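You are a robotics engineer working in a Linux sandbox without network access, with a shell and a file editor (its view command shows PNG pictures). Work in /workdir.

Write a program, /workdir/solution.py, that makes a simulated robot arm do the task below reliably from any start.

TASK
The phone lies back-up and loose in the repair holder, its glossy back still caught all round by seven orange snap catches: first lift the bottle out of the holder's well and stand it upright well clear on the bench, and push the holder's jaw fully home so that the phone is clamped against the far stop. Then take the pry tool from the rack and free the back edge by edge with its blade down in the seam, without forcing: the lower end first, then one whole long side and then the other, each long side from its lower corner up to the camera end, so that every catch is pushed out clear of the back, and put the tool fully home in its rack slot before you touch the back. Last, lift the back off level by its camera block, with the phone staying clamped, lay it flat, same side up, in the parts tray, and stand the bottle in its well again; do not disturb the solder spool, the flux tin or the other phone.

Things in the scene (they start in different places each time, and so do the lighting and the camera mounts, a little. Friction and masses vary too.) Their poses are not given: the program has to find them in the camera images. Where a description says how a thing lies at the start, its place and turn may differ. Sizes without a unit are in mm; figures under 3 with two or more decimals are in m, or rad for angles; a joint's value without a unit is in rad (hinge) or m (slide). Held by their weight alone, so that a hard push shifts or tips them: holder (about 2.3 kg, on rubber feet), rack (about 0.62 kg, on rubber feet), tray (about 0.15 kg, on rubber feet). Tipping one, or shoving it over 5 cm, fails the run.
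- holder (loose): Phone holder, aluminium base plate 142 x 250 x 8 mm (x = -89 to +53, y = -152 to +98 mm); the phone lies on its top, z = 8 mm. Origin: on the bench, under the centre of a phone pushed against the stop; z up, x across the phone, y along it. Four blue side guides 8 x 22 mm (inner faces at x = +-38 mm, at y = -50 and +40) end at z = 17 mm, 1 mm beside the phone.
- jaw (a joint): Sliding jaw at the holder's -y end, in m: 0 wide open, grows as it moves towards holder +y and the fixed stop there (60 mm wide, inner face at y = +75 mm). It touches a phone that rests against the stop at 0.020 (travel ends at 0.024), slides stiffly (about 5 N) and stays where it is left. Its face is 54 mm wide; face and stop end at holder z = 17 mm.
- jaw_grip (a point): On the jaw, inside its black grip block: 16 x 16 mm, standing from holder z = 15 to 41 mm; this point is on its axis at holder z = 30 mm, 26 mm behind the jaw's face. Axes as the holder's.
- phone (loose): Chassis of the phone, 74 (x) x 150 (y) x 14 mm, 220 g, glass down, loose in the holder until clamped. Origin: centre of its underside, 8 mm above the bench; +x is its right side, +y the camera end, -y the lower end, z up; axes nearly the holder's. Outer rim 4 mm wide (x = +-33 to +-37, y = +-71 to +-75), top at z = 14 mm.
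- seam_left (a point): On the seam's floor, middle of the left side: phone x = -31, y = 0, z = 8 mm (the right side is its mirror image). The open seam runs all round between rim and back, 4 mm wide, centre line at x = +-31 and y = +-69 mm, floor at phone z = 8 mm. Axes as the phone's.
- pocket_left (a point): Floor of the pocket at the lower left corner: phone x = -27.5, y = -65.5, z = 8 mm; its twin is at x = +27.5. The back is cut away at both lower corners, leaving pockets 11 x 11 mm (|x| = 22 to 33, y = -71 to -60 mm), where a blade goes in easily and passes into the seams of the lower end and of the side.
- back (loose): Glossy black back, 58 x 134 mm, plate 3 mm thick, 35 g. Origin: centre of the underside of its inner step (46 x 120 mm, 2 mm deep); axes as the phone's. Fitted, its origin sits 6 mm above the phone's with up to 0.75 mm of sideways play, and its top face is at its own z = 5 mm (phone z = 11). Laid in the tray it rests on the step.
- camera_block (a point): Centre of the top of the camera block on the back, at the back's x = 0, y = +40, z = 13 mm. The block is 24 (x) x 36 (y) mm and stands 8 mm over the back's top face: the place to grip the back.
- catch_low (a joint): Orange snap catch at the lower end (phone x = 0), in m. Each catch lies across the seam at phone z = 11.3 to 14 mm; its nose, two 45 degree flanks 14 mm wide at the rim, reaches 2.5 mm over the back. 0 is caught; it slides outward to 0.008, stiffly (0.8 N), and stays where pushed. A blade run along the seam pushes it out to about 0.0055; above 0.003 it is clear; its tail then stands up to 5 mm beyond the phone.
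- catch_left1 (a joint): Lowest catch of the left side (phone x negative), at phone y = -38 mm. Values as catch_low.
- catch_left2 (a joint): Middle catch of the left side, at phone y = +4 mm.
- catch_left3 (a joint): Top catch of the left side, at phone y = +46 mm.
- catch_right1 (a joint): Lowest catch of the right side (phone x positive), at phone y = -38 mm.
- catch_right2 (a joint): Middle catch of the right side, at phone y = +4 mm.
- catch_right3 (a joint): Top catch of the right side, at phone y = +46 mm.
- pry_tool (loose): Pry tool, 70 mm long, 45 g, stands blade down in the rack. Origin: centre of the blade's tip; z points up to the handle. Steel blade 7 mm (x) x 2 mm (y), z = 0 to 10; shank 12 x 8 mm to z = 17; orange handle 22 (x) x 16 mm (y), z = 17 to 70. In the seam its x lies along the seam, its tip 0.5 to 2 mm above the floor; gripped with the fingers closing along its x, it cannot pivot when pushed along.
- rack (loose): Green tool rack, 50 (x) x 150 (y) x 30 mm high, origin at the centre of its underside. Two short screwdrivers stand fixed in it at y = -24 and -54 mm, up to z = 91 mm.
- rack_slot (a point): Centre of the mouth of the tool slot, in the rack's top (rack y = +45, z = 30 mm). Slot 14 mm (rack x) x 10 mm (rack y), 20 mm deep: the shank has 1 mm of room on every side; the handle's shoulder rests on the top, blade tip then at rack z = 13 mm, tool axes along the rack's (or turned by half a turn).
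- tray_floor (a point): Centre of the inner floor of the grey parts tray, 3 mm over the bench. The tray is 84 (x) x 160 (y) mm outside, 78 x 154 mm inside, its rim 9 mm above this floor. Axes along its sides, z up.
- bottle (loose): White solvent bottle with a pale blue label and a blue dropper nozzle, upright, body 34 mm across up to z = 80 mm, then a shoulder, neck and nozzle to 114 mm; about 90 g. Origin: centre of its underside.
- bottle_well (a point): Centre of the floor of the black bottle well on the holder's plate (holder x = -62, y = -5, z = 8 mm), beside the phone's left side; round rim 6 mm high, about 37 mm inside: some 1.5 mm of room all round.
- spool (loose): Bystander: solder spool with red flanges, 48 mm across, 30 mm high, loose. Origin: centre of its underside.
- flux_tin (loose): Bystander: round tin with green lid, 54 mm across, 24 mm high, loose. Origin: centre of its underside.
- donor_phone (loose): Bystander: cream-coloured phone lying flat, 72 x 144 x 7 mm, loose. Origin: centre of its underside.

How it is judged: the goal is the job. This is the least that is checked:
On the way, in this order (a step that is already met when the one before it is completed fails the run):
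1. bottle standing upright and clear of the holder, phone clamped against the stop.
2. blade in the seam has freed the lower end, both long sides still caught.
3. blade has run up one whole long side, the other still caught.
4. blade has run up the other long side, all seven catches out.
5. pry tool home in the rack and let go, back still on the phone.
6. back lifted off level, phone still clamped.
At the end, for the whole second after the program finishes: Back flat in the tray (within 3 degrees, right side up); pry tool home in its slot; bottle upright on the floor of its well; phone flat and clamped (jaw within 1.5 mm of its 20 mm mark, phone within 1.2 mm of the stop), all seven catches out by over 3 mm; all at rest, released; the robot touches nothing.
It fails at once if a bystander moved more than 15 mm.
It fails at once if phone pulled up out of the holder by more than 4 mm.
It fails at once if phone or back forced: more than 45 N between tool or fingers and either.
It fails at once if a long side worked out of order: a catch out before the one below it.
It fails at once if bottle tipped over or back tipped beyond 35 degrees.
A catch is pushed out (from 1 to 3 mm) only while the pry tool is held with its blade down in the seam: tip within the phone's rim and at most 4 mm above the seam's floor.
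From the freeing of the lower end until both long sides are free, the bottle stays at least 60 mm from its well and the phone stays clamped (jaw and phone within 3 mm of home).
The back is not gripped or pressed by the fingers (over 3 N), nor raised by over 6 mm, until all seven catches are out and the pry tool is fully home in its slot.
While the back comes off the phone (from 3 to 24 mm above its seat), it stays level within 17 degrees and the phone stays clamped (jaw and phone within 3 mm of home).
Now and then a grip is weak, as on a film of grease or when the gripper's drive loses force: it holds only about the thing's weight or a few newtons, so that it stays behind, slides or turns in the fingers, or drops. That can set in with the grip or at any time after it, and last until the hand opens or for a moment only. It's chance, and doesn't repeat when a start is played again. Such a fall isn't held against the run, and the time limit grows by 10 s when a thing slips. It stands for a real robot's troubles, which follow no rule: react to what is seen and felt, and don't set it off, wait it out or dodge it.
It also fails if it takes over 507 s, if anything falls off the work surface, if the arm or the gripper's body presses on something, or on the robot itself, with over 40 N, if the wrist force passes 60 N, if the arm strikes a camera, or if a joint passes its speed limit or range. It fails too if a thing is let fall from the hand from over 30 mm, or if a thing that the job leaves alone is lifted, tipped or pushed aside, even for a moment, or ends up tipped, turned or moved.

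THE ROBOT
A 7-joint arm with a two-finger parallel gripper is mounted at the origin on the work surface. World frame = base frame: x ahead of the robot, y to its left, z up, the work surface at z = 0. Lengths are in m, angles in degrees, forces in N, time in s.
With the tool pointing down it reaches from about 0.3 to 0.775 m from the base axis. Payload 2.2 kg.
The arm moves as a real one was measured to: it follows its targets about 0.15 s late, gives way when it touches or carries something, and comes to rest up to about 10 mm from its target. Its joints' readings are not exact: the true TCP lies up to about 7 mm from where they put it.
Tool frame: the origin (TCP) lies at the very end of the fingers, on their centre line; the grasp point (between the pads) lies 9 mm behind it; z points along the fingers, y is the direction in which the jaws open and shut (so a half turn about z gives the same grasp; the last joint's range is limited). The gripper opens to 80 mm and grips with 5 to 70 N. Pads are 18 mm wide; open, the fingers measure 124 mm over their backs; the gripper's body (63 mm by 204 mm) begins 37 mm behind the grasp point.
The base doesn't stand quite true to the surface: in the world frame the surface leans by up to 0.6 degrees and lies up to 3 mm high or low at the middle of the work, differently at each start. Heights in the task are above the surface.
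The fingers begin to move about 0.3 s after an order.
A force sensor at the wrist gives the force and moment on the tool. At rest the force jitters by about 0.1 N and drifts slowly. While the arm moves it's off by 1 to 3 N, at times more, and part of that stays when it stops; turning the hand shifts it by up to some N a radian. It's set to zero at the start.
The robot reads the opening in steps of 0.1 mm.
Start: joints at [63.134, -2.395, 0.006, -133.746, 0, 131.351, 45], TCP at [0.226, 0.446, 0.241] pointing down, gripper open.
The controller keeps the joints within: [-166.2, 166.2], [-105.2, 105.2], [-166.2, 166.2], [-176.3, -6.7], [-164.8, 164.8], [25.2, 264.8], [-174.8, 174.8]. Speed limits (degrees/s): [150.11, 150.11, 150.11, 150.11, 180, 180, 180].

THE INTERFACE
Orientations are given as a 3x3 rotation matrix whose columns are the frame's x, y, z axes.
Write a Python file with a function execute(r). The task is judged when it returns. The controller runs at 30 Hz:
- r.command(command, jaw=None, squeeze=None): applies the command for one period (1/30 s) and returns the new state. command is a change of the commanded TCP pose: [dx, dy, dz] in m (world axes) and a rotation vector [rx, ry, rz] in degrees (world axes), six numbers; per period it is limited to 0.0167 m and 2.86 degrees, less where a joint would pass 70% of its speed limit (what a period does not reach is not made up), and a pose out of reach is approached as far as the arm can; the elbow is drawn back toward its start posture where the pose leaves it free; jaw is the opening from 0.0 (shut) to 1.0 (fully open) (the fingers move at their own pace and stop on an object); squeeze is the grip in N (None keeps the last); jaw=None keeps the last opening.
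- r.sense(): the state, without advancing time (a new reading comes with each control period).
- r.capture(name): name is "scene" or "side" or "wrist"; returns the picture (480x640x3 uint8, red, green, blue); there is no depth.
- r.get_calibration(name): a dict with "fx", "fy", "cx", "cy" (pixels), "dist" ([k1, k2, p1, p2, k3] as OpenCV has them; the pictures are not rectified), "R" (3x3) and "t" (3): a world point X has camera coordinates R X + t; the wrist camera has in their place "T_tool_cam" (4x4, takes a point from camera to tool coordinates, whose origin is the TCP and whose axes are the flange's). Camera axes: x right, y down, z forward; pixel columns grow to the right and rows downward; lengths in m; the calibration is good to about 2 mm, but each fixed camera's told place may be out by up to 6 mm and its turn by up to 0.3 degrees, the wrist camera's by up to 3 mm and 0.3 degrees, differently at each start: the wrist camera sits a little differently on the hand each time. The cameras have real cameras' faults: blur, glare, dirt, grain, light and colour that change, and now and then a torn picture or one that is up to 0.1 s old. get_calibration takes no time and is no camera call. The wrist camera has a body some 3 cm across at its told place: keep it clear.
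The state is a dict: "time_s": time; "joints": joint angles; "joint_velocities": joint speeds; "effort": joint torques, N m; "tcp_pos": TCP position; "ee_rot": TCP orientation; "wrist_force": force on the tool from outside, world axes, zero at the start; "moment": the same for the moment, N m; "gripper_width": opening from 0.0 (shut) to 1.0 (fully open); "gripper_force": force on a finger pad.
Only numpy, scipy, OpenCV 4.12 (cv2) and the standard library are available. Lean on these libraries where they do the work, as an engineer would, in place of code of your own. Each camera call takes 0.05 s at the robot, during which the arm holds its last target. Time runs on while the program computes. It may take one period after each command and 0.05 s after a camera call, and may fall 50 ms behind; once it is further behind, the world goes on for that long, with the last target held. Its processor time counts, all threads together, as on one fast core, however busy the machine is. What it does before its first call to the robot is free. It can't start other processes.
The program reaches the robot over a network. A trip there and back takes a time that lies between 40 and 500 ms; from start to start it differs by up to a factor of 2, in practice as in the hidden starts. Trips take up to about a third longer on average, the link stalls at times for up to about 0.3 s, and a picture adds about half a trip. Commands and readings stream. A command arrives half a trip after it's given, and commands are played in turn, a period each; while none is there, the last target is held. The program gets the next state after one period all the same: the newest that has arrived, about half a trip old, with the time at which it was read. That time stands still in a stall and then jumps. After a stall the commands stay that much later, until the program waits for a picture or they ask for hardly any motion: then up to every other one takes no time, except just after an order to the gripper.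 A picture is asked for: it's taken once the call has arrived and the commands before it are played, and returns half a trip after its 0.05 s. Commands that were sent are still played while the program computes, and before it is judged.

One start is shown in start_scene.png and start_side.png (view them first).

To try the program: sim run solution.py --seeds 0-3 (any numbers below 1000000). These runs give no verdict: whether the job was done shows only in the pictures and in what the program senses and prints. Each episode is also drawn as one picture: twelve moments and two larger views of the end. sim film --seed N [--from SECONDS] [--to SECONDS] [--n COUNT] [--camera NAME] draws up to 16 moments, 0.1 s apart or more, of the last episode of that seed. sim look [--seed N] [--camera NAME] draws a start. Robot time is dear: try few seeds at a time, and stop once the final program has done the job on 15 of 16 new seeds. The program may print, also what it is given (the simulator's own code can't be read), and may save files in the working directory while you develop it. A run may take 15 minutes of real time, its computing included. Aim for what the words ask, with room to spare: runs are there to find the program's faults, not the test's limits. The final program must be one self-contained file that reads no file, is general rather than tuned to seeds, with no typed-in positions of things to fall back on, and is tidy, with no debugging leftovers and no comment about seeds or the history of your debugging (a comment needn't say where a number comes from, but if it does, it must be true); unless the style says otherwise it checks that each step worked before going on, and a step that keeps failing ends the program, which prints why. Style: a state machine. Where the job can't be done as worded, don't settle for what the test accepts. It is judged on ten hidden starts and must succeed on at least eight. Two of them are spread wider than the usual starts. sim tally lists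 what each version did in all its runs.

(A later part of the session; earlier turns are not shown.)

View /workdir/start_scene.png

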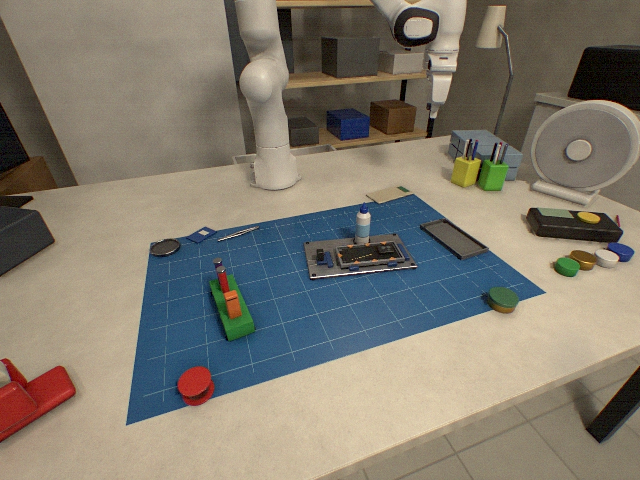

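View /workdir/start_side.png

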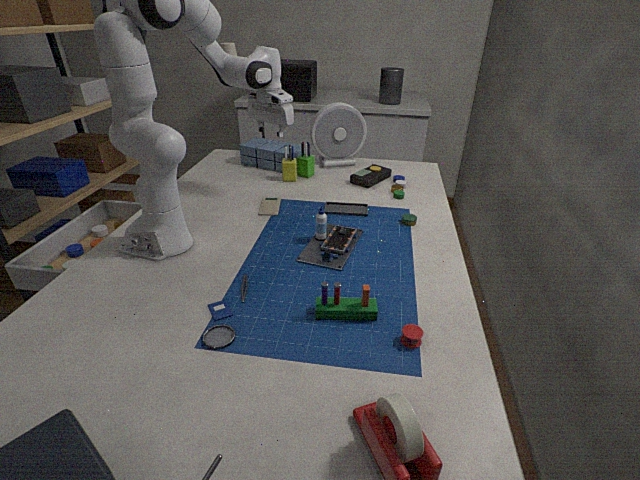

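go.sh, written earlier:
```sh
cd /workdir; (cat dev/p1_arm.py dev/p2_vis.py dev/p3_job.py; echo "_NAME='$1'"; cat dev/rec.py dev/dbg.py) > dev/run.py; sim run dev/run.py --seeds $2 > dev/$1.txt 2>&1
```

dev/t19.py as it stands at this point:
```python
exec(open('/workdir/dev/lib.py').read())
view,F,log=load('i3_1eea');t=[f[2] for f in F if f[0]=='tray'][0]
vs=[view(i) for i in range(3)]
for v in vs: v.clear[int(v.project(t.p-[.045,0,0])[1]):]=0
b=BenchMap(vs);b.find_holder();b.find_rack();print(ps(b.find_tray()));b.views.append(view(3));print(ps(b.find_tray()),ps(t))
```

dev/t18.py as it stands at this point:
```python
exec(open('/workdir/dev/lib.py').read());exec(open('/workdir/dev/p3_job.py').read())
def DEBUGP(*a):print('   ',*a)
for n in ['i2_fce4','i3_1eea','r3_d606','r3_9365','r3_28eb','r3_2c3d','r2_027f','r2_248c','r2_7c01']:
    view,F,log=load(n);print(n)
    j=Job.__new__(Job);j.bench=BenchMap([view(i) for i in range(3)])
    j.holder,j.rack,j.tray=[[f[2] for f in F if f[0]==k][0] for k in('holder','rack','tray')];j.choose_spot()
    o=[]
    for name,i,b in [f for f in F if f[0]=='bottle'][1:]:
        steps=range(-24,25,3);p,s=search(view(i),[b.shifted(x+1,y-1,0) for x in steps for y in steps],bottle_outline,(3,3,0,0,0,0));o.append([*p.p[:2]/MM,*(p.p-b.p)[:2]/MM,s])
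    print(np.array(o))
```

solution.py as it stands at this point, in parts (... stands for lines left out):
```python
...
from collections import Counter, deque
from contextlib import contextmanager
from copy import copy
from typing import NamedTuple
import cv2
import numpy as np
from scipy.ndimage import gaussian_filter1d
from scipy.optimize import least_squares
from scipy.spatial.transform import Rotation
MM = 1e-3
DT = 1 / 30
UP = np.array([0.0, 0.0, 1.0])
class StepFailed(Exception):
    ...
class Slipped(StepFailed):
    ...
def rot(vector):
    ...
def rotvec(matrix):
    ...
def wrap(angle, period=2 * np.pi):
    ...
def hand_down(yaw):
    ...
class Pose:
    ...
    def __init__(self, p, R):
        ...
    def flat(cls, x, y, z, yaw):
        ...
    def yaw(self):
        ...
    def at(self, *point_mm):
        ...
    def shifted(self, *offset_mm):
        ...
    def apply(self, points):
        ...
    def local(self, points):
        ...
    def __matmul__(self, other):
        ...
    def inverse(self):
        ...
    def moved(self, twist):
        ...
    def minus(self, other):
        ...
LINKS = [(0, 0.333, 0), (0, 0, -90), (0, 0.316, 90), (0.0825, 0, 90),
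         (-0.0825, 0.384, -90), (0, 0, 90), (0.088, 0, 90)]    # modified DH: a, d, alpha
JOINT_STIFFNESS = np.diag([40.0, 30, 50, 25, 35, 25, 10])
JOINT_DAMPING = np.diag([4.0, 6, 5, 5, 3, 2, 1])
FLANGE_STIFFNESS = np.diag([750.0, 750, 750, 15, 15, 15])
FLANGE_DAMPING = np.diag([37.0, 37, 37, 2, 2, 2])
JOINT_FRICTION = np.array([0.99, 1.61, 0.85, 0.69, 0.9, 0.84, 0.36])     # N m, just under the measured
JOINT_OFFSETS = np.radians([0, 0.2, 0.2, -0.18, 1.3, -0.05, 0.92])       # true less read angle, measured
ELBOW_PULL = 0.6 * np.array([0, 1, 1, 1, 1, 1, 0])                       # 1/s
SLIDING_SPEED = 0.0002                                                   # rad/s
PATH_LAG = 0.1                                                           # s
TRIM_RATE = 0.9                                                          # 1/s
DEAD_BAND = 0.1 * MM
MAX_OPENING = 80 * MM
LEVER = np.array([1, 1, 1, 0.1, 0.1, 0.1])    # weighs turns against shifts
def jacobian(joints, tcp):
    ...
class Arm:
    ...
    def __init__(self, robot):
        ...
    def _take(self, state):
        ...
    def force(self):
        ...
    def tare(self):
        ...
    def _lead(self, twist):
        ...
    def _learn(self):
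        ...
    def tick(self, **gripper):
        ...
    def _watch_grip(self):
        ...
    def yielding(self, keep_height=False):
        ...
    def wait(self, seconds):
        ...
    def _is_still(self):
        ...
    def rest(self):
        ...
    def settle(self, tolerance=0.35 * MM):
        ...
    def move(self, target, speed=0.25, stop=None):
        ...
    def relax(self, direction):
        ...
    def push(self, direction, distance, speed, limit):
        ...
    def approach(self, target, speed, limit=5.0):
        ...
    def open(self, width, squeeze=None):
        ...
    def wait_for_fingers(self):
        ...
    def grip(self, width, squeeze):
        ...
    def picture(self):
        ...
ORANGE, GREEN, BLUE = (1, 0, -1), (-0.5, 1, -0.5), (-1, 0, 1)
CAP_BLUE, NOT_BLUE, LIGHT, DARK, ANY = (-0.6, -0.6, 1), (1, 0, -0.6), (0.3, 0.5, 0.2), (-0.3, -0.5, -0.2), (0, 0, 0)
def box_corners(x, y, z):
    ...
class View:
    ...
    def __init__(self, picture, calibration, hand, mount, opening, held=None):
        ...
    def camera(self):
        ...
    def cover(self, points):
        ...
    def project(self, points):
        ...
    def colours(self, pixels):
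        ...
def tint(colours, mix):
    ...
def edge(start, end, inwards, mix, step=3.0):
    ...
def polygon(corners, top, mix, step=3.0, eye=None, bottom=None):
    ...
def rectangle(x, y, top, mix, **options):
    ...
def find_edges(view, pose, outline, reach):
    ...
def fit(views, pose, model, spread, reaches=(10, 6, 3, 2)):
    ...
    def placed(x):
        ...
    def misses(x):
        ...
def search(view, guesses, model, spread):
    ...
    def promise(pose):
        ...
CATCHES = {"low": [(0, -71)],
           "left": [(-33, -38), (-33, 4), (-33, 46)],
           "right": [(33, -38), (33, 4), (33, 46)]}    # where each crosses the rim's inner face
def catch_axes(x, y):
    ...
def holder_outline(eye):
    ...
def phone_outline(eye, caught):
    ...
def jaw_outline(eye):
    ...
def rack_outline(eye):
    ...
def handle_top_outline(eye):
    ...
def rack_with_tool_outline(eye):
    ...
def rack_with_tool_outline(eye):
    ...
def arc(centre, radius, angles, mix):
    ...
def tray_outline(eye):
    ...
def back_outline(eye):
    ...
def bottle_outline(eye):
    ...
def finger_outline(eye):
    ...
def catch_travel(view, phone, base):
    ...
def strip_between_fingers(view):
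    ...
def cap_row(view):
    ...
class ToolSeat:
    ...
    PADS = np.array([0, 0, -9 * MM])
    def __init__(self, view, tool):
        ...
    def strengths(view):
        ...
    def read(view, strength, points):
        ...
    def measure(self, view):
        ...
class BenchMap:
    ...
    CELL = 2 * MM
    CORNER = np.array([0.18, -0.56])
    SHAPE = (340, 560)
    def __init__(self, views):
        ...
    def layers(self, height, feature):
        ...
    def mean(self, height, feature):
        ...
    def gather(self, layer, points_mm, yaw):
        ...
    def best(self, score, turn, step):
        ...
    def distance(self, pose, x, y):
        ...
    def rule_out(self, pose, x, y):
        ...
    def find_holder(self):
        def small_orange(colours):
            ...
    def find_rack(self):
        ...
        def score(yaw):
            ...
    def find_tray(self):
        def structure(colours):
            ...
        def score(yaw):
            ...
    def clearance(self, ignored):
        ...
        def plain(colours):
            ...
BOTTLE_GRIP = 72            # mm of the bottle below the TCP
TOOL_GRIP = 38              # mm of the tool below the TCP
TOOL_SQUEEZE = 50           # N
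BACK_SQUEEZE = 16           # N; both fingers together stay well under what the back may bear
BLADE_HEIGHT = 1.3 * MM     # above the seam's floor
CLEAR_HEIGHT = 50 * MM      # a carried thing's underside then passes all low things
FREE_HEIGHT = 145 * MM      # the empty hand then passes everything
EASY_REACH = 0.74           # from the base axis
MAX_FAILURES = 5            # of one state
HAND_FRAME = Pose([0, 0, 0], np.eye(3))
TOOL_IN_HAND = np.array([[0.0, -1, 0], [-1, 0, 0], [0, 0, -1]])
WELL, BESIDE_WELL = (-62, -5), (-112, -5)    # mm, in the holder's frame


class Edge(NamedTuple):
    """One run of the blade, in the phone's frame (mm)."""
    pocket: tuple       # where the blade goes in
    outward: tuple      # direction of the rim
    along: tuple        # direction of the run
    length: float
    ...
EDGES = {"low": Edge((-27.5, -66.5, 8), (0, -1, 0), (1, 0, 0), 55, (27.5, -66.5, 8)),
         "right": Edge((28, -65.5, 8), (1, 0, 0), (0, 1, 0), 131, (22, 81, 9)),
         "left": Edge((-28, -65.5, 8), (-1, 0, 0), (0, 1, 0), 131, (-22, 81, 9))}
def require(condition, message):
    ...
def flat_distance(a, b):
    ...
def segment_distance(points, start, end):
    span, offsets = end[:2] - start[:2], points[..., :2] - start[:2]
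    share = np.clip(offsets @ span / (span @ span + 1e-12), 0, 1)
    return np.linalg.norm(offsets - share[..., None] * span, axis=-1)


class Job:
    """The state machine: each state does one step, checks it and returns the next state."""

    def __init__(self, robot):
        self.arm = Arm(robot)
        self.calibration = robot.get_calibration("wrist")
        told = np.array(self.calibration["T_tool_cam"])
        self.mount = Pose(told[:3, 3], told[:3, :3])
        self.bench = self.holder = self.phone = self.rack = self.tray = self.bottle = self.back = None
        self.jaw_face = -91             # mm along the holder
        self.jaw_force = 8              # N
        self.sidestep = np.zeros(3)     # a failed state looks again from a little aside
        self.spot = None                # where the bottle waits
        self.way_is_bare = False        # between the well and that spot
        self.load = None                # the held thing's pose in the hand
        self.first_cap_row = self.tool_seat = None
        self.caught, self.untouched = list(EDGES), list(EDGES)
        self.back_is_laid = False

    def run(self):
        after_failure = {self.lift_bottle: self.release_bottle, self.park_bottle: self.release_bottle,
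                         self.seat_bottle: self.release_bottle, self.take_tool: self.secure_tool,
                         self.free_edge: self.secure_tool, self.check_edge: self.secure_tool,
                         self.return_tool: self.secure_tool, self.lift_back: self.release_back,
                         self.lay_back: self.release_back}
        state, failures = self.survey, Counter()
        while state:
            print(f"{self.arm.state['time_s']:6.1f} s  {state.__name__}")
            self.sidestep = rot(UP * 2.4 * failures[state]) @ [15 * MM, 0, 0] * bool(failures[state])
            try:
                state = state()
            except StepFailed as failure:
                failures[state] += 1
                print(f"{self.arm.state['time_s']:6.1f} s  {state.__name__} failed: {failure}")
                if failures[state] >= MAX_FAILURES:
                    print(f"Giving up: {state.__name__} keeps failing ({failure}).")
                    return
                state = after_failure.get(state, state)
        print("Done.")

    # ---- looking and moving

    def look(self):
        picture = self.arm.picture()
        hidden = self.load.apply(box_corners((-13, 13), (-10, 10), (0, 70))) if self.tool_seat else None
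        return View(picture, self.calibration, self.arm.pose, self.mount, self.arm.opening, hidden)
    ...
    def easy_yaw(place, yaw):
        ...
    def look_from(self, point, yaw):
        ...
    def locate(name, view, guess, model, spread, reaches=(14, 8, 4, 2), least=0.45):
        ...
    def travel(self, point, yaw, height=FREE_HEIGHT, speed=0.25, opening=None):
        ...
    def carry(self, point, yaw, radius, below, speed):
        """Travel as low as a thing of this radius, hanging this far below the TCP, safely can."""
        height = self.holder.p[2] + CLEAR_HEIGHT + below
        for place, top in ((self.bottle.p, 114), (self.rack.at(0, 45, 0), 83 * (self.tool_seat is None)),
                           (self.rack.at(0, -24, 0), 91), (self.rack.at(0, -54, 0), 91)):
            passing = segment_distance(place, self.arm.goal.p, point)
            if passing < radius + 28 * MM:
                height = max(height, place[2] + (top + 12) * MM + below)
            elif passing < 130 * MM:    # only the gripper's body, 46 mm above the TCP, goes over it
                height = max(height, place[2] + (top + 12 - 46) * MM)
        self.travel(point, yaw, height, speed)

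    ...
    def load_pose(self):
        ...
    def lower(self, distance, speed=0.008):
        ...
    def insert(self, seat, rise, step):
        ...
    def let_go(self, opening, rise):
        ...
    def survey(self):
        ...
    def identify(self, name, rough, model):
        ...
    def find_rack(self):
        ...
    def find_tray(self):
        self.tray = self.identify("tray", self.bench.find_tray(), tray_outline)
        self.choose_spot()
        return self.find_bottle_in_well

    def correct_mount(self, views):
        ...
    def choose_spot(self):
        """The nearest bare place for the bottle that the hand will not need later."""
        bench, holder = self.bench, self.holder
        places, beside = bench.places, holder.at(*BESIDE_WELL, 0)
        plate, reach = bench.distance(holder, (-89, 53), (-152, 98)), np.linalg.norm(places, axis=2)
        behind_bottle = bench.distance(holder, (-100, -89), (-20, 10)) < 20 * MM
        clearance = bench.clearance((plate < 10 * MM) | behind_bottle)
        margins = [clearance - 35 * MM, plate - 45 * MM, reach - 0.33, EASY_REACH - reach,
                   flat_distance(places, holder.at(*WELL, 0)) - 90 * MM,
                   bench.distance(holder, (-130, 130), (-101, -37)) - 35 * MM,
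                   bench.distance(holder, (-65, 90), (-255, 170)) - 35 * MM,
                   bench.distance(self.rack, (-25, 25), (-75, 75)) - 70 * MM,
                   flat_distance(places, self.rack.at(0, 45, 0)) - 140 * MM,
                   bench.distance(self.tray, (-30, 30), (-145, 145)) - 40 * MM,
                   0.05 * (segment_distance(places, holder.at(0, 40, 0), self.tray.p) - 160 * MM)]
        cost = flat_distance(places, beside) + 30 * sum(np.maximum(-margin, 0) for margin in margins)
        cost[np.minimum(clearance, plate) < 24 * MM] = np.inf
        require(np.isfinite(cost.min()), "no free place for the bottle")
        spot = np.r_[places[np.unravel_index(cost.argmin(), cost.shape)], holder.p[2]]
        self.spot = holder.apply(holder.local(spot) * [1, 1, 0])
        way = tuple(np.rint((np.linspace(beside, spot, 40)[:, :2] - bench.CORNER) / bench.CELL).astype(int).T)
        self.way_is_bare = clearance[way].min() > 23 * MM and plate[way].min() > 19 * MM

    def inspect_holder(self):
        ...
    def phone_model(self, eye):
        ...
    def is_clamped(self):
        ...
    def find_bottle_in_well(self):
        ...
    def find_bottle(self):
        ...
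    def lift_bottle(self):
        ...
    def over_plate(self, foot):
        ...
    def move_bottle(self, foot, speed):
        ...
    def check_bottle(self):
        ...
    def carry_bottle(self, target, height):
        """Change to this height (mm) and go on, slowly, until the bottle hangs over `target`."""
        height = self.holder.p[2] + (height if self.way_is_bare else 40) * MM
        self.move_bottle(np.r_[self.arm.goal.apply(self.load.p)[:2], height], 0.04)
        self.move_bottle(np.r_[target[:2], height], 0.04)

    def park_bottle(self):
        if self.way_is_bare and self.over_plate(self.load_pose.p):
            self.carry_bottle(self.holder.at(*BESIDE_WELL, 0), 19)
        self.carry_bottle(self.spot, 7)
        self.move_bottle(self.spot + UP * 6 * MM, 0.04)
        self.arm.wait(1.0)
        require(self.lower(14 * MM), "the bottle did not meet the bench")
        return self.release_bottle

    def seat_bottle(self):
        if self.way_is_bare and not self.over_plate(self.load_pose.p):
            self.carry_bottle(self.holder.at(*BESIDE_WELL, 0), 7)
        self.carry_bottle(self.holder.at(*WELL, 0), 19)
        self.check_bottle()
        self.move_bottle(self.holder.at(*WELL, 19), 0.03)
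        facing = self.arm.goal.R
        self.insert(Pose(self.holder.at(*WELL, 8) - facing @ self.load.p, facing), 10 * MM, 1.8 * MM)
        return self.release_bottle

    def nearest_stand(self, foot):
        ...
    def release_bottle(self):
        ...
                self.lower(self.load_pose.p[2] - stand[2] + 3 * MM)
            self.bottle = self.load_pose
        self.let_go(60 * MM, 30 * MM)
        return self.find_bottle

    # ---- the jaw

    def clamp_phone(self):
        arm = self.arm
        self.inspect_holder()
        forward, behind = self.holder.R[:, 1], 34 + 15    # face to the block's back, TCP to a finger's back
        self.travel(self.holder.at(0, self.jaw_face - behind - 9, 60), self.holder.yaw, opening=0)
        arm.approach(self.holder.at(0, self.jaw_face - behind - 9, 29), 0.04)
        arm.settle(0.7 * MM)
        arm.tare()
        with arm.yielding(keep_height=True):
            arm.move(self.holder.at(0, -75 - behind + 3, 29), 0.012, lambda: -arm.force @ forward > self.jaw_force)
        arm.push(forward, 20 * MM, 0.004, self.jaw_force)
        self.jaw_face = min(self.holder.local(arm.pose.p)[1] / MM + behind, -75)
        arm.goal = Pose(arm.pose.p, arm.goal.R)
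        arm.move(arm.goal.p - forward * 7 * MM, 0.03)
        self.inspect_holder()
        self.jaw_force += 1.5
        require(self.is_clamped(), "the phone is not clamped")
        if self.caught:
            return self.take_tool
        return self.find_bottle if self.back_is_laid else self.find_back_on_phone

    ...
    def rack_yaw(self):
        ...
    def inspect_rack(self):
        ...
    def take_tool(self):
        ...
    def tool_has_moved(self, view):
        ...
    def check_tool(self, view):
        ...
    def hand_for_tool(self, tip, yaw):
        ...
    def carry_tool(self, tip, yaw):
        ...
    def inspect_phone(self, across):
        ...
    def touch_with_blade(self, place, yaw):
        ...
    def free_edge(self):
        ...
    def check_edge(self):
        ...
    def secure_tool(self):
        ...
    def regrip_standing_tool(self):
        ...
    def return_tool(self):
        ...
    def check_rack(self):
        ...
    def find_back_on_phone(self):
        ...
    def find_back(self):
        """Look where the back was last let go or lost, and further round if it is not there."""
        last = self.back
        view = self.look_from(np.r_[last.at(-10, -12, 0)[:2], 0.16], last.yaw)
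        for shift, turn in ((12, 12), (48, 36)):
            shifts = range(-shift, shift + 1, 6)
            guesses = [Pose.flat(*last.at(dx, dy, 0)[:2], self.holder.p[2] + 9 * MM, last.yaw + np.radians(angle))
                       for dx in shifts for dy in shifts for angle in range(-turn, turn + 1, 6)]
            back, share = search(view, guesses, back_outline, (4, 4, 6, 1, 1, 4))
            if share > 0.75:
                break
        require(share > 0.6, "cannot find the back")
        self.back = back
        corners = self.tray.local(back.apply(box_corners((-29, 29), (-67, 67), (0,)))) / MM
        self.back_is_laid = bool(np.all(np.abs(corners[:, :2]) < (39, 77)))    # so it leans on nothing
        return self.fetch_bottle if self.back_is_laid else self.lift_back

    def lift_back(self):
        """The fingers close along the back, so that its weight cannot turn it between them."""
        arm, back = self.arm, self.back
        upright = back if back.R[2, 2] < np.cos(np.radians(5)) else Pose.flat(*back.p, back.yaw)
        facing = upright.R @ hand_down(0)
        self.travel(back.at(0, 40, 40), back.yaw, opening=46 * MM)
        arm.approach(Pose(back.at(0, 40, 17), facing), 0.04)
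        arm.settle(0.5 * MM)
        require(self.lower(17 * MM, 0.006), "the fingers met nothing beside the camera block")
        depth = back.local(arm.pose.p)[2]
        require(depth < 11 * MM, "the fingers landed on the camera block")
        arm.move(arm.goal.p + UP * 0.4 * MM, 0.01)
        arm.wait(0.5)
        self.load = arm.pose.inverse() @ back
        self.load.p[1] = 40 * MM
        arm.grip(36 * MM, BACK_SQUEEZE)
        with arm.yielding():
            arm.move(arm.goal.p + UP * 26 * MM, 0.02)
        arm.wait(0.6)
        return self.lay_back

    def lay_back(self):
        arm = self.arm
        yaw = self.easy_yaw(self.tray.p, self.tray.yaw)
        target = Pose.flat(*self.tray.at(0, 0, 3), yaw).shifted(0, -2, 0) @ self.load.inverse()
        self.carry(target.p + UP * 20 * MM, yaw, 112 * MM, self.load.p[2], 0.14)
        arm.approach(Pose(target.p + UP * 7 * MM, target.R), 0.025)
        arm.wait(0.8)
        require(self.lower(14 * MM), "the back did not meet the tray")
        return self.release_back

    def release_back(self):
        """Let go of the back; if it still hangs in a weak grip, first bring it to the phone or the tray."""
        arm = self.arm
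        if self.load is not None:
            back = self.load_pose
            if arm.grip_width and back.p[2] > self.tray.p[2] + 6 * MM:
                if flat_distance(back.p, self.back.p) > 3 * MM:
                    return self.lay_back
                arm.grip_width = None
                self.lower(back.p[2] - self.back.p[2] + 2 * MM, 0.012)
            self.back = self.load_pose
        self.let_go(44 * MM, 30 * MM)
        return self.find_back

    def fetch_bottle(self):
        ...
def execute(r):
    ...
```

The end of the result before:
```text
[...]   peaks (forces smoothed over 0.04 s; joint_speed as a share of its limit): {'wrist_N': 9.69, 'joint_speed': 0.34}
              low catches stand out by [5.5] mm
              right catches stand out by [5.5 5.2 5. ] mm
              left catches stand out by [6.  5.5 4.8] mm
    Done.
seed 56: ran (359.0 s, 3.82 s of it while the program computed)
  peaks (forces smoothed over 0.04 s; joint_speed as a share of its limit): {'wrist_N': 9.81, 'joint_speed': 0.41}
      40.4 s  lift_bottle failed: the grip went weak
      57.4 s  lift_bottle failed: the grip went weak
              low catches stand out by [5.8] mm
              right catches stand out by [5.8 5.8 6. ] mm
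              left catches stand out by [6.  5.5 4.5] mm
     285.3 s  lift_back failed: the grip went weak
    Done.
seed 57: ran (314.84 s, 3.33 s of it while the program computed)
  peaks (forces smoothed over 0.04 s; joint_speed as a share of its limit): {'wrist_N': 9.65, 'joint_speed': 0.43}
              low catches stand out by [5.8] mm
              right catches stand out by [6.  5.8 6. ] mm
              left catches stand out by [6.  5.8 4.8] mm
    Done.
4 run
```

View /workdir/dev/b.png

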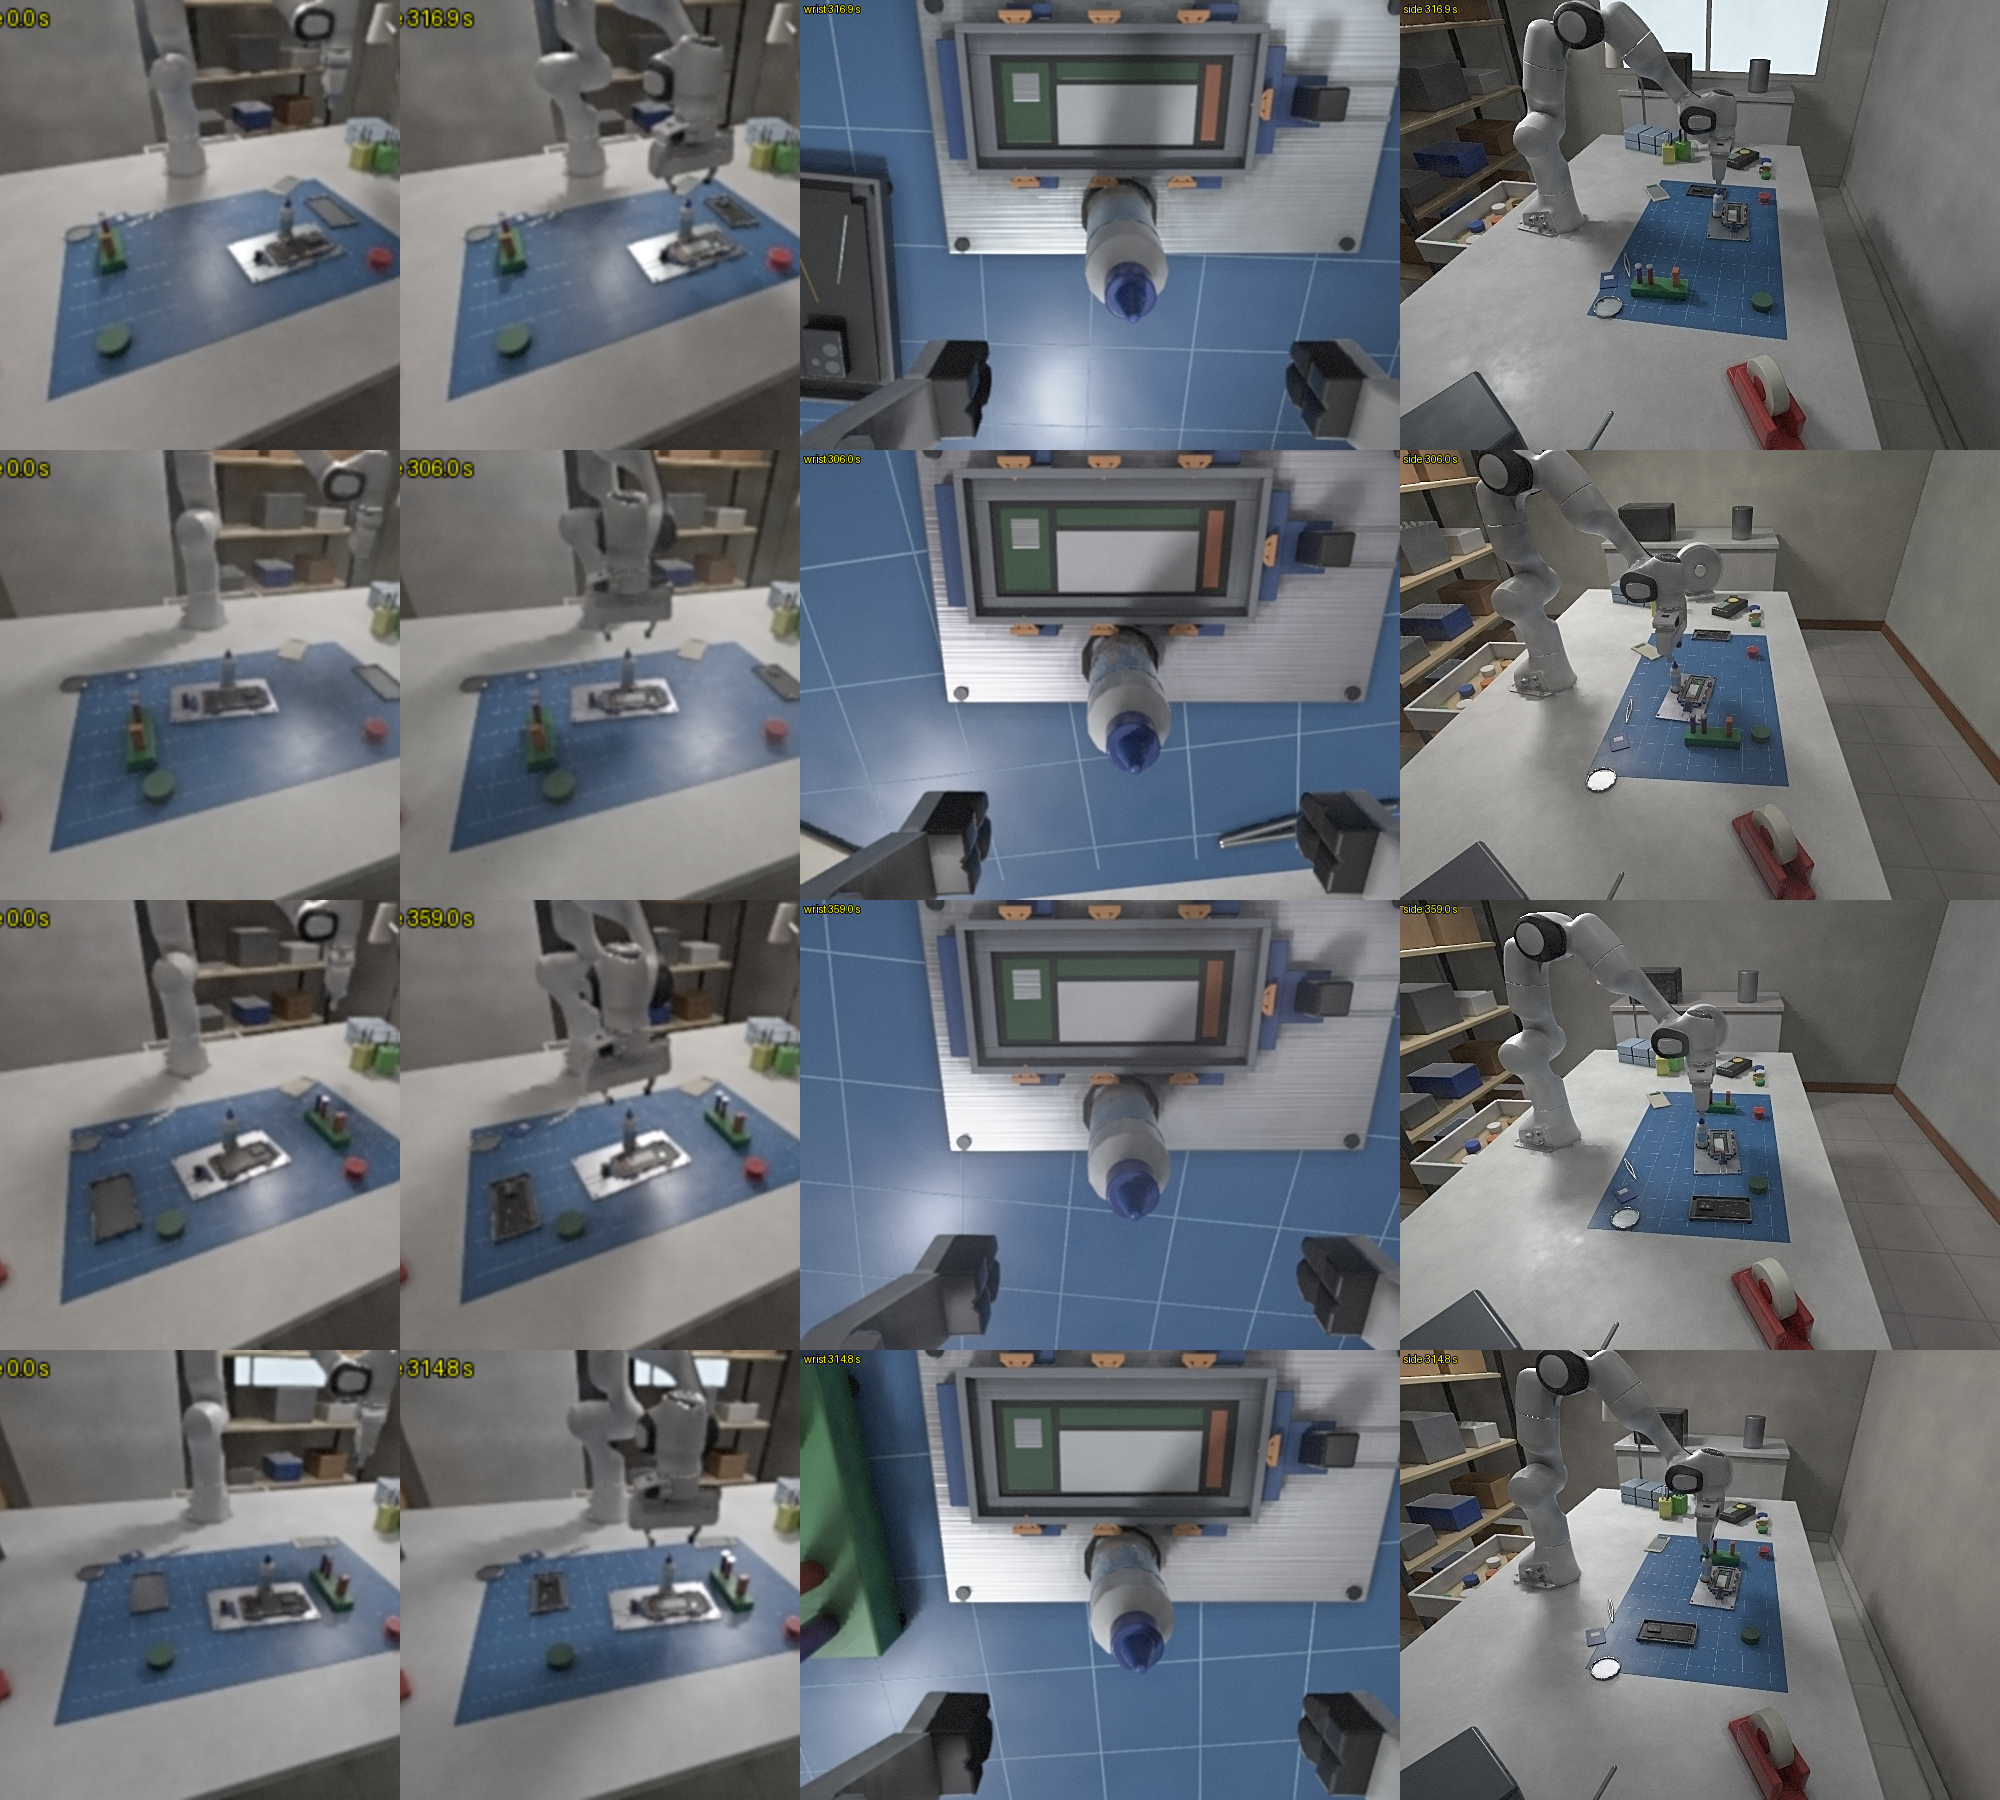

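```bash
cd /workdir; cat > dev/t21.py <<'E'
exec(open('/workdir/dev/lib.py').read())
seen=set()
for f in sorted(glob.glob('/workdir/dev/d/fits*.pkl')):
    tag=f[-8:-4]
    if tag in seen: continue
    seen.add(tag);F=pickle.load(open(f,'rb'))
    h,r,t=[[Pose(x[5],x[6]) for x in F if x[0]==k][-1] for k in('holder','rack','tray')]
    print(tag,'holder',h.p[:2]/MM,round(np.degrees(h.yaw)),'rack',r.p[:2]/MM,'in holder',[h.local(r.at(0,y,0))[:2].round(3)/MM for y in(45,-24,-54)],'tray',t.p[:2]/MM,h.local(t.p)[:2]/MM)
E
python3 dev/t21.py; sim look --help; sim look --seed 57 --camera scene
```

```text
fce4 holder [480.07 -79.18] 0 rack [518.15 162.04] in holder [array([ 85., 243.]), array([ 16., 240.]), array([-14., 239.])] tray [ 567.7 -356.1] [  85.82 -277.49]
1eea holder [522.94 -94.79] -4 rack [517.11 201.88] in holder [array([ 20., 297.]), array([-48., 295.]), array([-78., 294.])] tray [ 451.23 -326.63] [ -56.98 -235.89]
311b holder [564.59   3.74] -11 rack [532.96 341.03] in holder [array([-53., 331.]), array([-121.,  321.]), array([-151.,  316.])] tray [ 599.81 -301.83] [  94.85 -292.61]
027f holder [535.27  92.97] 8 rack [384.72 233.24] in holder [array([-84., 160.]), array([-153.,  161.]), array([-183.,  161.])] tray [ 550.92 -361.1 ] [ -49.73 -451.61]
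248c holder [527.82  78.48] -12 rack [ 482.17 -305.01] in holder [array([  77., -373.]), array([  11., -391.]), array([ -18., -399.])] tray [648.65 256.87] [ 81.78 199.33]
7c01 holder [669.13  96.35] 10 rack [ 588.29 -184.81] in holder [array([ -86., -271.]), array([-153., -258.]), array([-183., -252.])] tray [424.36 207.41] [-220.91  153.1 ]
8261 holder [609.17  86.9 ] 13 rack [396.71 352.88] in holder [array([-102.,  300.]), array([-170.,  311.]), array([-200.,  315.])] tray [ 431.99 -202.95] [-238.23 -242.19]
28eb holder [567.44  52.55] 4 rack [596.43 254.84] in holder [array([ 89., 195.]), array([ 21., 202.]), array([ -9., 205.])] tray [ 593.15 -293.38] [  -1.43 -346.88]
2c3d holder [620.05 -54.09] 1 rack [610.24 295.8 ] in holder [array([ 39., 349.]), array([-30., 350.]), array([-60., 351.])] tray [ 447.51 -303.91] [-175.03 -248.08]
9365 holder [660.87  73.92] -12 rack [ 453.61 -164.56] in holder [array([-110., -267.]), array([-177., -281.]), array([-207., -286.])] tray [401.63 151.45] [-269.64   22.61]
d606 holder [517.28 144.38] -11 rack [ 588.97 -308.39] in holder [array([ 202., -428.]), array([ 133., -432.]), array([ 103., -433.])] tray [447.   379.78] [-114.19  217.51]
185b holder [590.96 -70.51] 6 rack [400.81 349.68] in holder [array([-102.,  436.]), array([-171.,  438.]), array([-201.,  438.])] tray [ 501.06 -345.96] [-117.31 -264.94]
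074e holder [551.6  -61.53] 4 rack [449.12 159.74] in holder [array([-44., 221.]), array([-112.,  230.]), array([-142.,  234.])] tray [ 478.85 -341.56] [ -90.08 -274.94]
77e0 holder [611.16 -22.41] 9 rack [583.   175.85] in holder [array([ 46., 188.]), array([-20., 207.]), array([-49., 215.])] tray [ 539.07 -350.82] [-121.65 -313.45]
a8d9 holder [560.72  -9.52] 13 rack [ 490.24 -284.97] in holder [array([ -90., -266.]), array([-155., -244.]), array([-183., -234.])] tray [577.07 229.44] [ 71.26 228.68]
usage: sim look [-h] [--seed SEED] [--camera CAMERA]

options:
  -h, --help       show this help message and exit
  --seed SEED
  --camera CAMERA
picture: /workdir/pics/look_17.png
```

```bash
cd /workdir; cp solution.py dev/solution_8b39.py; python3 - <<'E'
def sub(s,a,b,n=1):
    assert s.count(a)==n,(a,s.count(a));return s.replace(a,b)
s=open('dev/p3_job.py').read()
s=sub(s,'''MAX_FAILURES = 5            # of one state
''','''MAX_FAILURES = 5            # of one state, in a row
MAX_VISITS = 14             # to one state
''')
s=sub(s,'''# mm, in the holder's frame
''','''# mm, in the holder's frame
POSTS = ((45, 83), (-24, 91), (-54, 91))     # tool and screwdrivers: mm along the rack, and height
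''')
s=sub(s,'''    span, offsets = end[:2] - start[:2], points[..., :2] - start[:2]
    share = np.clip(offsets @ span / (span @ span + 1e-12), 0, 1)
''','''    span, offsets = end[..., :2] - start[:2], points[..., :2] - start[:2]
    share = np.clip((offsets * span).sum(-1) / ((span * span).sum(-1) + 1e-12), 0, 1)
''')
s=sub(s,'''        self.load = None                # the held''','''        self.crosswise = False          # how the camera block is gripped
        self.load = None                # the held''')
a=s.index("        state, failures = self.survey");b=s.index("    # ---- looking and moving")
s=s[:a]+'''        state, failures, visits = self.survey, Counter(), Counter()
        while state:
            print(f"{self.arm.state['time_s']:6.1f} s  {state.__name__}")
            visits[state] += 1
            if visits[state] > MAX_VISITS:
                print(f"Giving up: {state.__name__} keeps coming round without getting the job on.")
                return
            self.sidestep = rot(UP * 2.4 * failures[state]) @ [15 * MM, 0, 0] * bool(failures[state])
            try:
                following = state()
                failures[state] = 0
            except StepFailed as failure:
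                failures[state] += 1
                print(f"{self.arm.state['time_s']:6.1f} s  {state.__name__} failed: {failure}")
                if failures[state] >= MAX_FAILURES:
                    print(f"Giving up: {state.__name__} keeps failing ({failure}).")
                    return
                following = after_failure.get(state, state)
            state = following
        print("Done.")

'''+s[b:]
s=sub(s,'''        for place, top in ((self.bottle.p, 114), (self.rack.at(0, 45, 0), 83 * (self.tool_seat is None)),
                           (self.rack.at(0, -24, 0), 91), (self.rack.at(0, -54, 0), 91)):
''','''        posts = POSTS[1:] if self.tool_seat else POSTS
        for place, top in [(self.bottle.p, 114)] + [(self.rack.at(0, y, 0), top) for y, top in posts]:
''')
s=sub(s,'''        self.choose_spot()
        return''','''        # Gripping the camera block lengthwise, the hand's body hangs low over the holder's far end.
        posts = self.holder.local([self.rack.at(0, y, 0) for y, _ in POSTS]) / MM
        self.crosswise = bool(np.any((np.abs(posts[:, 0]) < 55) & (np.abs(posts[:, 1] - 40) < 122)))
        self.choose_spot()
        return''')
a=s.index("        margins = [clearance");b=s.index("        cost = flat_distance(places, beside)")
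s=s[:a]+'''        swept = [(holder, (-130, 130), (-165, -37)), (holder, (-65, 65), (-180, 185))]    # by the hand's body
        if self.crosswise:
            swept += [(holder, (-105, 105), (8, 72)), (self.tray, (-105, 105), (-72, 72))]
        else:
            swept += [(self.tray, (-32, 32), (-145, 145))]
        margins = [clearance - 35 * MM, plate - 45 * MM, reach - 0.33, EASY_REACH - reach,
                   flat_distance(places, holder.at(*WELL, 0)) - 90 * MM,
                   bench.distance(self.rack, (-25, 25), (-75, 75)) - 70 * MM,
                   flat_distance(places, self.rack.at(0, 45, 0)) - 140 * MM,
                   0.05 * (segment_distance(places, holder.at(0, 40, 0), self.tray.p) - 160 * MM)]
        margins += [bench.distance(*area) - 37 * MM for area in swept]
        margins += [segment_distance(self.rack.at(0, y, 0), beside, places) - 60 * MM for y, _ in POSTS]
'''+s[b:]
s=sub(s,'''        """Change to this height (mm) and go on, slowly, until the bottle hangs over `target`."""
        height = self.holder.p[2] + (height if self.way_is_bare else 40) * MM
''','''        """Go slowly until the bottle hangs over `target`: at this height (mm) if the way is bare."""
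        height = self.holder.p[2] + (height * MM if self.way_is_bare else CLEAR_HEIGHT)
''')
s=sub(s,"if self.way_is_bare and self.over_plate(self.load_pose.p):","if self.over_plate(self.load_pose.p):")
s=sub(s,"if self.way_is_bare and not self.over_plate(self.load_pose.p):","if not self.over_plate(self.load_pose.p):")
s=sub(s,'''    def clamp_phone(self):
        arm = self.arm
''','''    def clamp_phone(self):
        """Push with the side of the shut fingers; the hand's body then stays over the holder."""
        arm = self.arm
''')
s=sub(s,'''34 + 15    # face to the block's back, TCP to a finger's back
        self.travel(self.holder.at(0, self.jaw_face - behind - 9, 60), self.holder.yaw, opening=0)
''','''34 + 9    # mm: face to the block's back, then half a pad
        self.travel(self.holder.at(0, self.jaw_face - behind - 9, 60), self.holder.yaw + np.pi / 2, opening=0)
''')
s=sub(s,'''        """The fingers close along the back, so that its weight cannot turn it between them."""
''','''        """Given room, the fingers close along the back, so that its weight cannot turn it between them."""
''')
s=sub(s,'''        facing = upright.R @ hand_down(0)
        self.travel(back.at(0, 40, 40), back.yaw, opening=46 * MM)
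        arm.approach(Pose(back.at(0, 40, 17), facing), 0.04)
''','''        turn, width = (np.pi / 2, 24 * MM) if self.crosswise else (0, 36 * MM)
        turn = self.easy_yaw(back.p, back.yaw + turn) - back.yaw
        self.travel(back.at(0, 40, 40), back.yaw + turn, opening=width + 10 * MM)
        arm.approach(Pose(back.at(0, 40, 17), upright.R @ hand_down(turn)), 0.04)
''')
s=sub(s,'''        self.load.p[1] = 40 * MM
        arm.grip(36 * MM, BACK_SQUEEZE)
''','''        self.load.p[1] -= self.load.at(0, 40, 0)[1]    # the fingers centre the block
        arm.grip(width, BACK_SQUEEZE)
''')
s=sub(s,'''        yaw = self.easy_yaw(self.tray.p, self.tray.yaw)
        target = Pose.flat(*self.tray.at(0, 0, 3), yaw).shifted(0, -2, 0) @ self.load.inverse()
''','''        hand = self.load.inverse()
        yaw = self.easy_yaw(self.tray.p, self.tray.yaw + hand.yaw)
        target = Pose.flat(*self.tray.at(0, 0, 3), yaw - hand.yaw).shifted(0, -2, 0) @ hand
''')
s=sub(s,'''        self.let_go(44 * MM, 30 * MM)
        return self.find_back
''','''        self.let_go((32 if self.crosswise else 44) * MM, 30 * MM)
        return self.find_back
''')
s=sub(s,"view = self.look_from(np.r_[last.at(-10, -12, 0)[:2], 0.16], last.yaw)","""yaw = self.easy_yaw(last.p, last.yaw)
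        view = self.look_from(np.r_[last.at(0, -5, 0)[:2], 0.16] - hand_down(yaw)[:, 0] * 10 * MM, yaw)""")
open('dev/p3_job.py','w').write(s)
E
cat > dev/t18.py <<'E'
exec(open('/workdir/dev/lib.py').read());exec(open('/workdir/dev/p3_job.py').read())
def DEBUGP(*a):print('   ',*a,end='')
seen=set()
for f in sorted(glob.glob('/workdir/dev/d/fits*.pkl'))[::-1]:
    n=f.split('fits')[1][:-4]
    if n[-4:] in seen or n.startswith('r1'): continue
    seen.add(n[-4:]);view,F,log=load(n);print('\n',n,end='')
    j=Job.__new__(Job);j.bench=BenchMap([view(i) for i in range(3)])
    j.holder,j.rack,j.tray=[[f[2] for f in F if f[0]==k][0] for k in('holder','rack','tray')]
    for j.crosswise in (False,True): j.choose_spot()
E
python3 dev/t18.py; bash dev/go.sh r4 57; grep -v -E "tool change -?0\.[0-9] " dev/r4.txt
```

```text

 s2_fce4    spot [ 0.33 -0.09  0.  ] [-152.2    -5.51    0.  ] 0.04199305090272049 True    spot [ 0.33 -0.09  0.  ] [-152.2    -5.51    0.  ] 0.04199305090272049 True
 s2_d606    spot [0.34 0.13 0.  ] [-167.53  -51.86    0.  ] 0.07265607446819446 True    spot [0.34 0.13 0.  ] [-167.53  -51.86    0.  ] 0.07265607446819446 True
 s2_a8d9    spot [ 0.41 -0.05  0.  ] [-152.57   -7.31    0.  ] 0.04102849529476721 True    spot [ 0.41 -0.05  0.  ] [-152.57   -7.31    0.  ] 0.04102849529476721 True
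 s2_77e0    spot [ 0.43 -0.03  0.  ] [-175.58   20.88    0.  ] 0.06905776495099626 True    spot [ 0.43 -0.03  0.  ] [-175.58   20.88    0.  ] 0.06905776495099626 True
 s2_185b    spot [ 0.41 -0.07  0.  ] [-177.9   22.9    0. ] 0.07186515769021927 True    spot [ 0.41 -0.07  0.  ] [-177.9   22.9    0. ] 0.07186515769021927 True
 s2_074e    spot [ 0.38 -0.06  0.  ] [-173.74   14.45    0.  ] 0.06483761731761978 True    spot [ 0.38 -0.06  0.  ] [-173.74   14.45    0.  ] 0.06483761731761978 True
 r3_9365    spot [ 0.47 -0.02  0.  ] [-167.29 -132.52    0.  ] 0.13898782634958648 True    spot [ 0.47 -0.02  0.  ] [-167.29 -132.52    0.  ] 0.13898782634958648 True
 r3_2c3d    spot [ 0.43 -0.02  0.  ] [-188.42   38.79    0.  ] 0.08812308354710827 True    spot [ 0.43 -0.02  0.  ] [-188.42   38.79    0.  ] 0.08812308354710827 True
 r3_28eb    spot [0.41 0.04 0.  ] [-160.02   -3.73    0.  ] 0.04803335168625475 True    spot [0.41 0.04 0.  ] [-160.02   -3.73    0.  ] 0.04803335168625475 True
 r2_8261    spot [0.41 0.1  0.  ] [-189.91   61.25    0.  ] 0.1026045038999275 True    spot [0.41 0.1  0.  ] [-189.91   61.25    0.  ] 0.1026045038999275 True
 r2_7c01    spot [0.51 0.01 0.  ] [-167.91  -52.74    0.  ] 0.07427090497760816 True    spot [0.51 0.01 0.  ] [-167.91  -52.74    0.  ] 0.07427090497760816 True
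 r2_248c    spot [0.38 0.1  0.  ] [-153.01   -7.47    0.  ] 0.04108412387389454 True    spot [0.38 0.1  0.  ] [-153.01   -7.47    0.  ] 0.04108412387389454 True
 r2_027f    spot [0.37 0.07 0.  ] [-164.38   -0.3     0.  ] 0.053624191183380854 True    spot [0.37 0.07 0.  ] [-164.38   -0.3     0.  ] 0.053624191183380854 True
 i3_1eea    spot [ 0.35 -0.07  0.  ] [-169.5    10.15    0.  ] 0.05946781451261338 True    spot [ 0.35 -0.07  0.  ] [-169.5    10.15    0.  ] 0.05946781451261338 Trueseed 57: ran (327.62 s, 3.97 s of it while the program computed)
  peaks (forces smoothed over 0.04 s; joint_speed as a share of its limit): {'wrist_N': 9.45, 'joint_speed': 0.44}
  printed:
    TAG 7a41
       0.0 s  survey
          fit fingers 1 [ 2.52  0.28 -1.65] [0. 0.] 0.0 0.96
          fit holder 1 [575.21  44.8    0.  ] [0. 0.] -4.65 0.98
      11.5 s  find_rack
          fit rack 3 [550.5  208.53   1.12] [0. 0.] -92.71 0.96
      17.0 s  find_tray
          fit tray 4 [ 436.59 -241.02   -0.53] [0. 0.] 90.4 0.98
          22.7 spot [0.4  0.08 0.  ] [-177.17   16.91    0.  ] 0.07 True
      22.7 s  find_bottle_in_well
          fit holder 6 [575.9   45.13   0.57] [0. 0.] -4.65 0.94
          fit phone 6 [574.96  39.92   8.57] [0. 0.] -4.45 0.92
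          fit jaw 6 [569.02 -48.25   0.57] [0. 0.] -4.65 0.61
          29.5 phone [-0.52 -5.27  8.  ] jaw -93.63
          fit bottle 6 [513.13  44.72   8.57] [0. 0.] -4.65 0.94
      29.5 s  lift_bottle
      40.0 s  lift_bottle failed: the grip went weak
      40.0 s  release_bottle
      42.2 s  find_bottle
          fit bottle 7 [513.33  44.8    9.07] [0. 0.] -4.65 0.82
      45.2 s  lift_bottle
          58.7 cap 396 0
      58.7 s  park_bottle
      66.4 s  release_bottle
      68.6 s  find_bottle
          fit bottle 10 [399.81  76.66   0.28] [0. 0.] -4.65 0.9
      71.9 s  clamp_phone
          fit holder 11 [575.9   45.29   0.61] [0. 0.] -4.62 0.99
          fit phone 11 [574.96  40.06   8.61] [0. 0.] -4.37 0.93
          fit jaw 11 [568.73 -48.13   0.61] [0. 0.] -4.62 0.61
          75.1 phone [-0.51 -5.28  8.  ] jaw -93.69
          88.9 jaw force [-0.21 -8.02 -0.65] [   0.2  -115.13   28.92]
          fit holder 12 [576.13  48.09   0.65] [0. 0.] -4.53 0.98
          fit phone 12 [575.65  48.05   8.65] [0. 0.] -4.4 0.92
          fit jaw 12 [570.42 -26.19   0.65] [0. 0.] -4.53 0.58
          94.3 phone [-0.47 -0.08  8.  ] jaw -74.5
      94.3 s  take_tool
          fit rack 13 [550.72 208.15   1.29] [0. 0.] -92.73 0.96
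          fit pry tool 13 [595.69 206.05  14.29] [0. 0.] -92.54 0.98
          97.4 tool in rack [-0.04 45.02 13.  ]
     111.0 s  free_edge
          fit phone 17 [575.65  48.01   8.65] [0. 0.] -4.48 0.86
          117.3 phone [-0.47 -0.12  8.  ]
          124.4 touch [-0.01  0.07 -0.38] [-0.67 -0.01  3.35]
          131.6 touch [ 0.32  0.34 -0.66] [-0.73 -0.09  3.08]
          136.1 wall 2.61 [-27.44 -70.72   8.65] height 1.32
          141.5 end False [ 27.54 -70.41   8.87] [-0.24  0.33 -0.04]
     144.0 s  check_edge
          fit phone 20 [576.72  47.72   8.65] [0. 0.] -4.44 0.87
          150.2 phone [ 0.62 -0.32  8.  ]
          150.2 catches [ 5.75 -0.25  0.    0.   -0.25 -0.25 -0.25]
              low catches stand out by [5.8] mm
     150.2 s  free_edge
          fit phone 21 [576.74  47.79   8.65] [0. 0.] -4.45 0.82
          152.3 phone [ 0.63 -0.25  8.  ]
          159.1 touch [-0.26 -0.24  0.11] [-0.51 -0.25  3.22]
          168.0 touch [-0.16 -0.17 -0.33] [-0.32 -0.02  3.07]
          173.0 wall 2.25 [ 32.48 -65.02   8.63] height 0.96
          183.8 end False [32.3  65.29  9.39] [-0.76  0.03 -0.02]
     186.3 s  check_edge
          fit phone 23 [576.82  47.95   8.65] [0. 0.] -4.41 0.91
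          189.9 phone [ 0.7  -0.08  8.  ]
          189.9 catches [5.75 0.   0.   0.   5.75 5.75 5.75]
              right catches stand out by [5.8 5.8 5.8] mm
     189.9 s  free_edge
          fit phone 24 [576.81  47.95   8.65] [0. 0.] -4.42 0.89
          191.9 phone [ 0.69 -0.09  8.  ]
          201.1 touch [ 0.16 -0.15 -0.17] [-0.72 -0.36  3.58]
          211.3 touch [ 0.39 -0.05 -0.62] [-0.65 -0.16  3.37]
          214.7 wall 1.5 [-33.58 -65.81   9.04] height 1.65
          225.3 end False [-34.02  65.21   9.  ] [ 0.63 -0.23 -0.29]
     227.8 s  check_edge
          fit phone 26 [574.89  48.09   8.65] [0. 0.] -4.34 0.87
          231.4 phone [-1.24 -0.1   8.  ]
          231.4 catches [5.75 6.   5.5  5.   5.75 5.75 5.75]
              left catches stand out by [6.  5.5 5. ] mm
     231.4 s  return_tool
          fit rack 27 [550.72 208.24   1.29] [0. 0.] -92.73 1.0
          244.0 insert [-0.23 -0.03 -0.21]
     248.1 s  check_rack
          fit rack 29 [550.54 208.32   1.24] [0. 0.] -92.72 0.97
          fit pry tool 29 [595.24 206.17  14.24] [0. 0.] -92.7 0.96
          252.0 tool in rack [ 0.03 44.75 13.  ]
     252.0 s  find_back_on_phone
          fit holder 31 [575.9   48.16   0.62] [0. 0.] -4.45 1.0
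          fit phone 31 [574.66  48.14   8.62] [0. 0.] -4.43 0.99
          fit jaw 31 [570.5  -26.24   0.62] [0. 0.] -4.45 0.61
          257.5 phone [-1.23 -0.12  8.  ] jaw -74.6
     257.5 s  lift_back
          266.4 depth 7.33
     270.4 s  lay_back
     280.2 s  release_back
     282.2 s  find_back
          fit back 32 [ 438.22 -241.09    0.38] [-0.07 -2.22] 91.0 0.96
          286.1 back in tray [29.78 68.88  3.56]
     286.1 s  fetch_bottle
          fit holder 33 [575.95  48.2    0.61] [0. 0.] -4.44 1.0
          fit phone 33 [574.74  48.18   8.61] [0. 0.] -4.47 0.98
          fit jaw 33 [570.5  -26.16   0.61] [0. 0.] -4.44 0.58
          290.8 phone [-1.21 -0.11  8.  ] jaw -74.55
     290.8 s  find_bottle
          fit bottle 34 [399.75  76.81   0.28] [0. 0.] -4.44 0.87
     294.0 s  lift_bottle
          308.9 cap 397 0
     308.9 s  seat_bottle
          314.8 cap 397 0
          320.0 insert [0.83 0.   0.86]
     320.0 s  release_bottle
     322.2 s  find_bottle
          fit bottle 38 [513.28  47.64   9.47] [0. 0.] -4.44 0.84
    Done.
seed 57 drawn, picture: /workdir/pics/film_45_57.png
1 run
```

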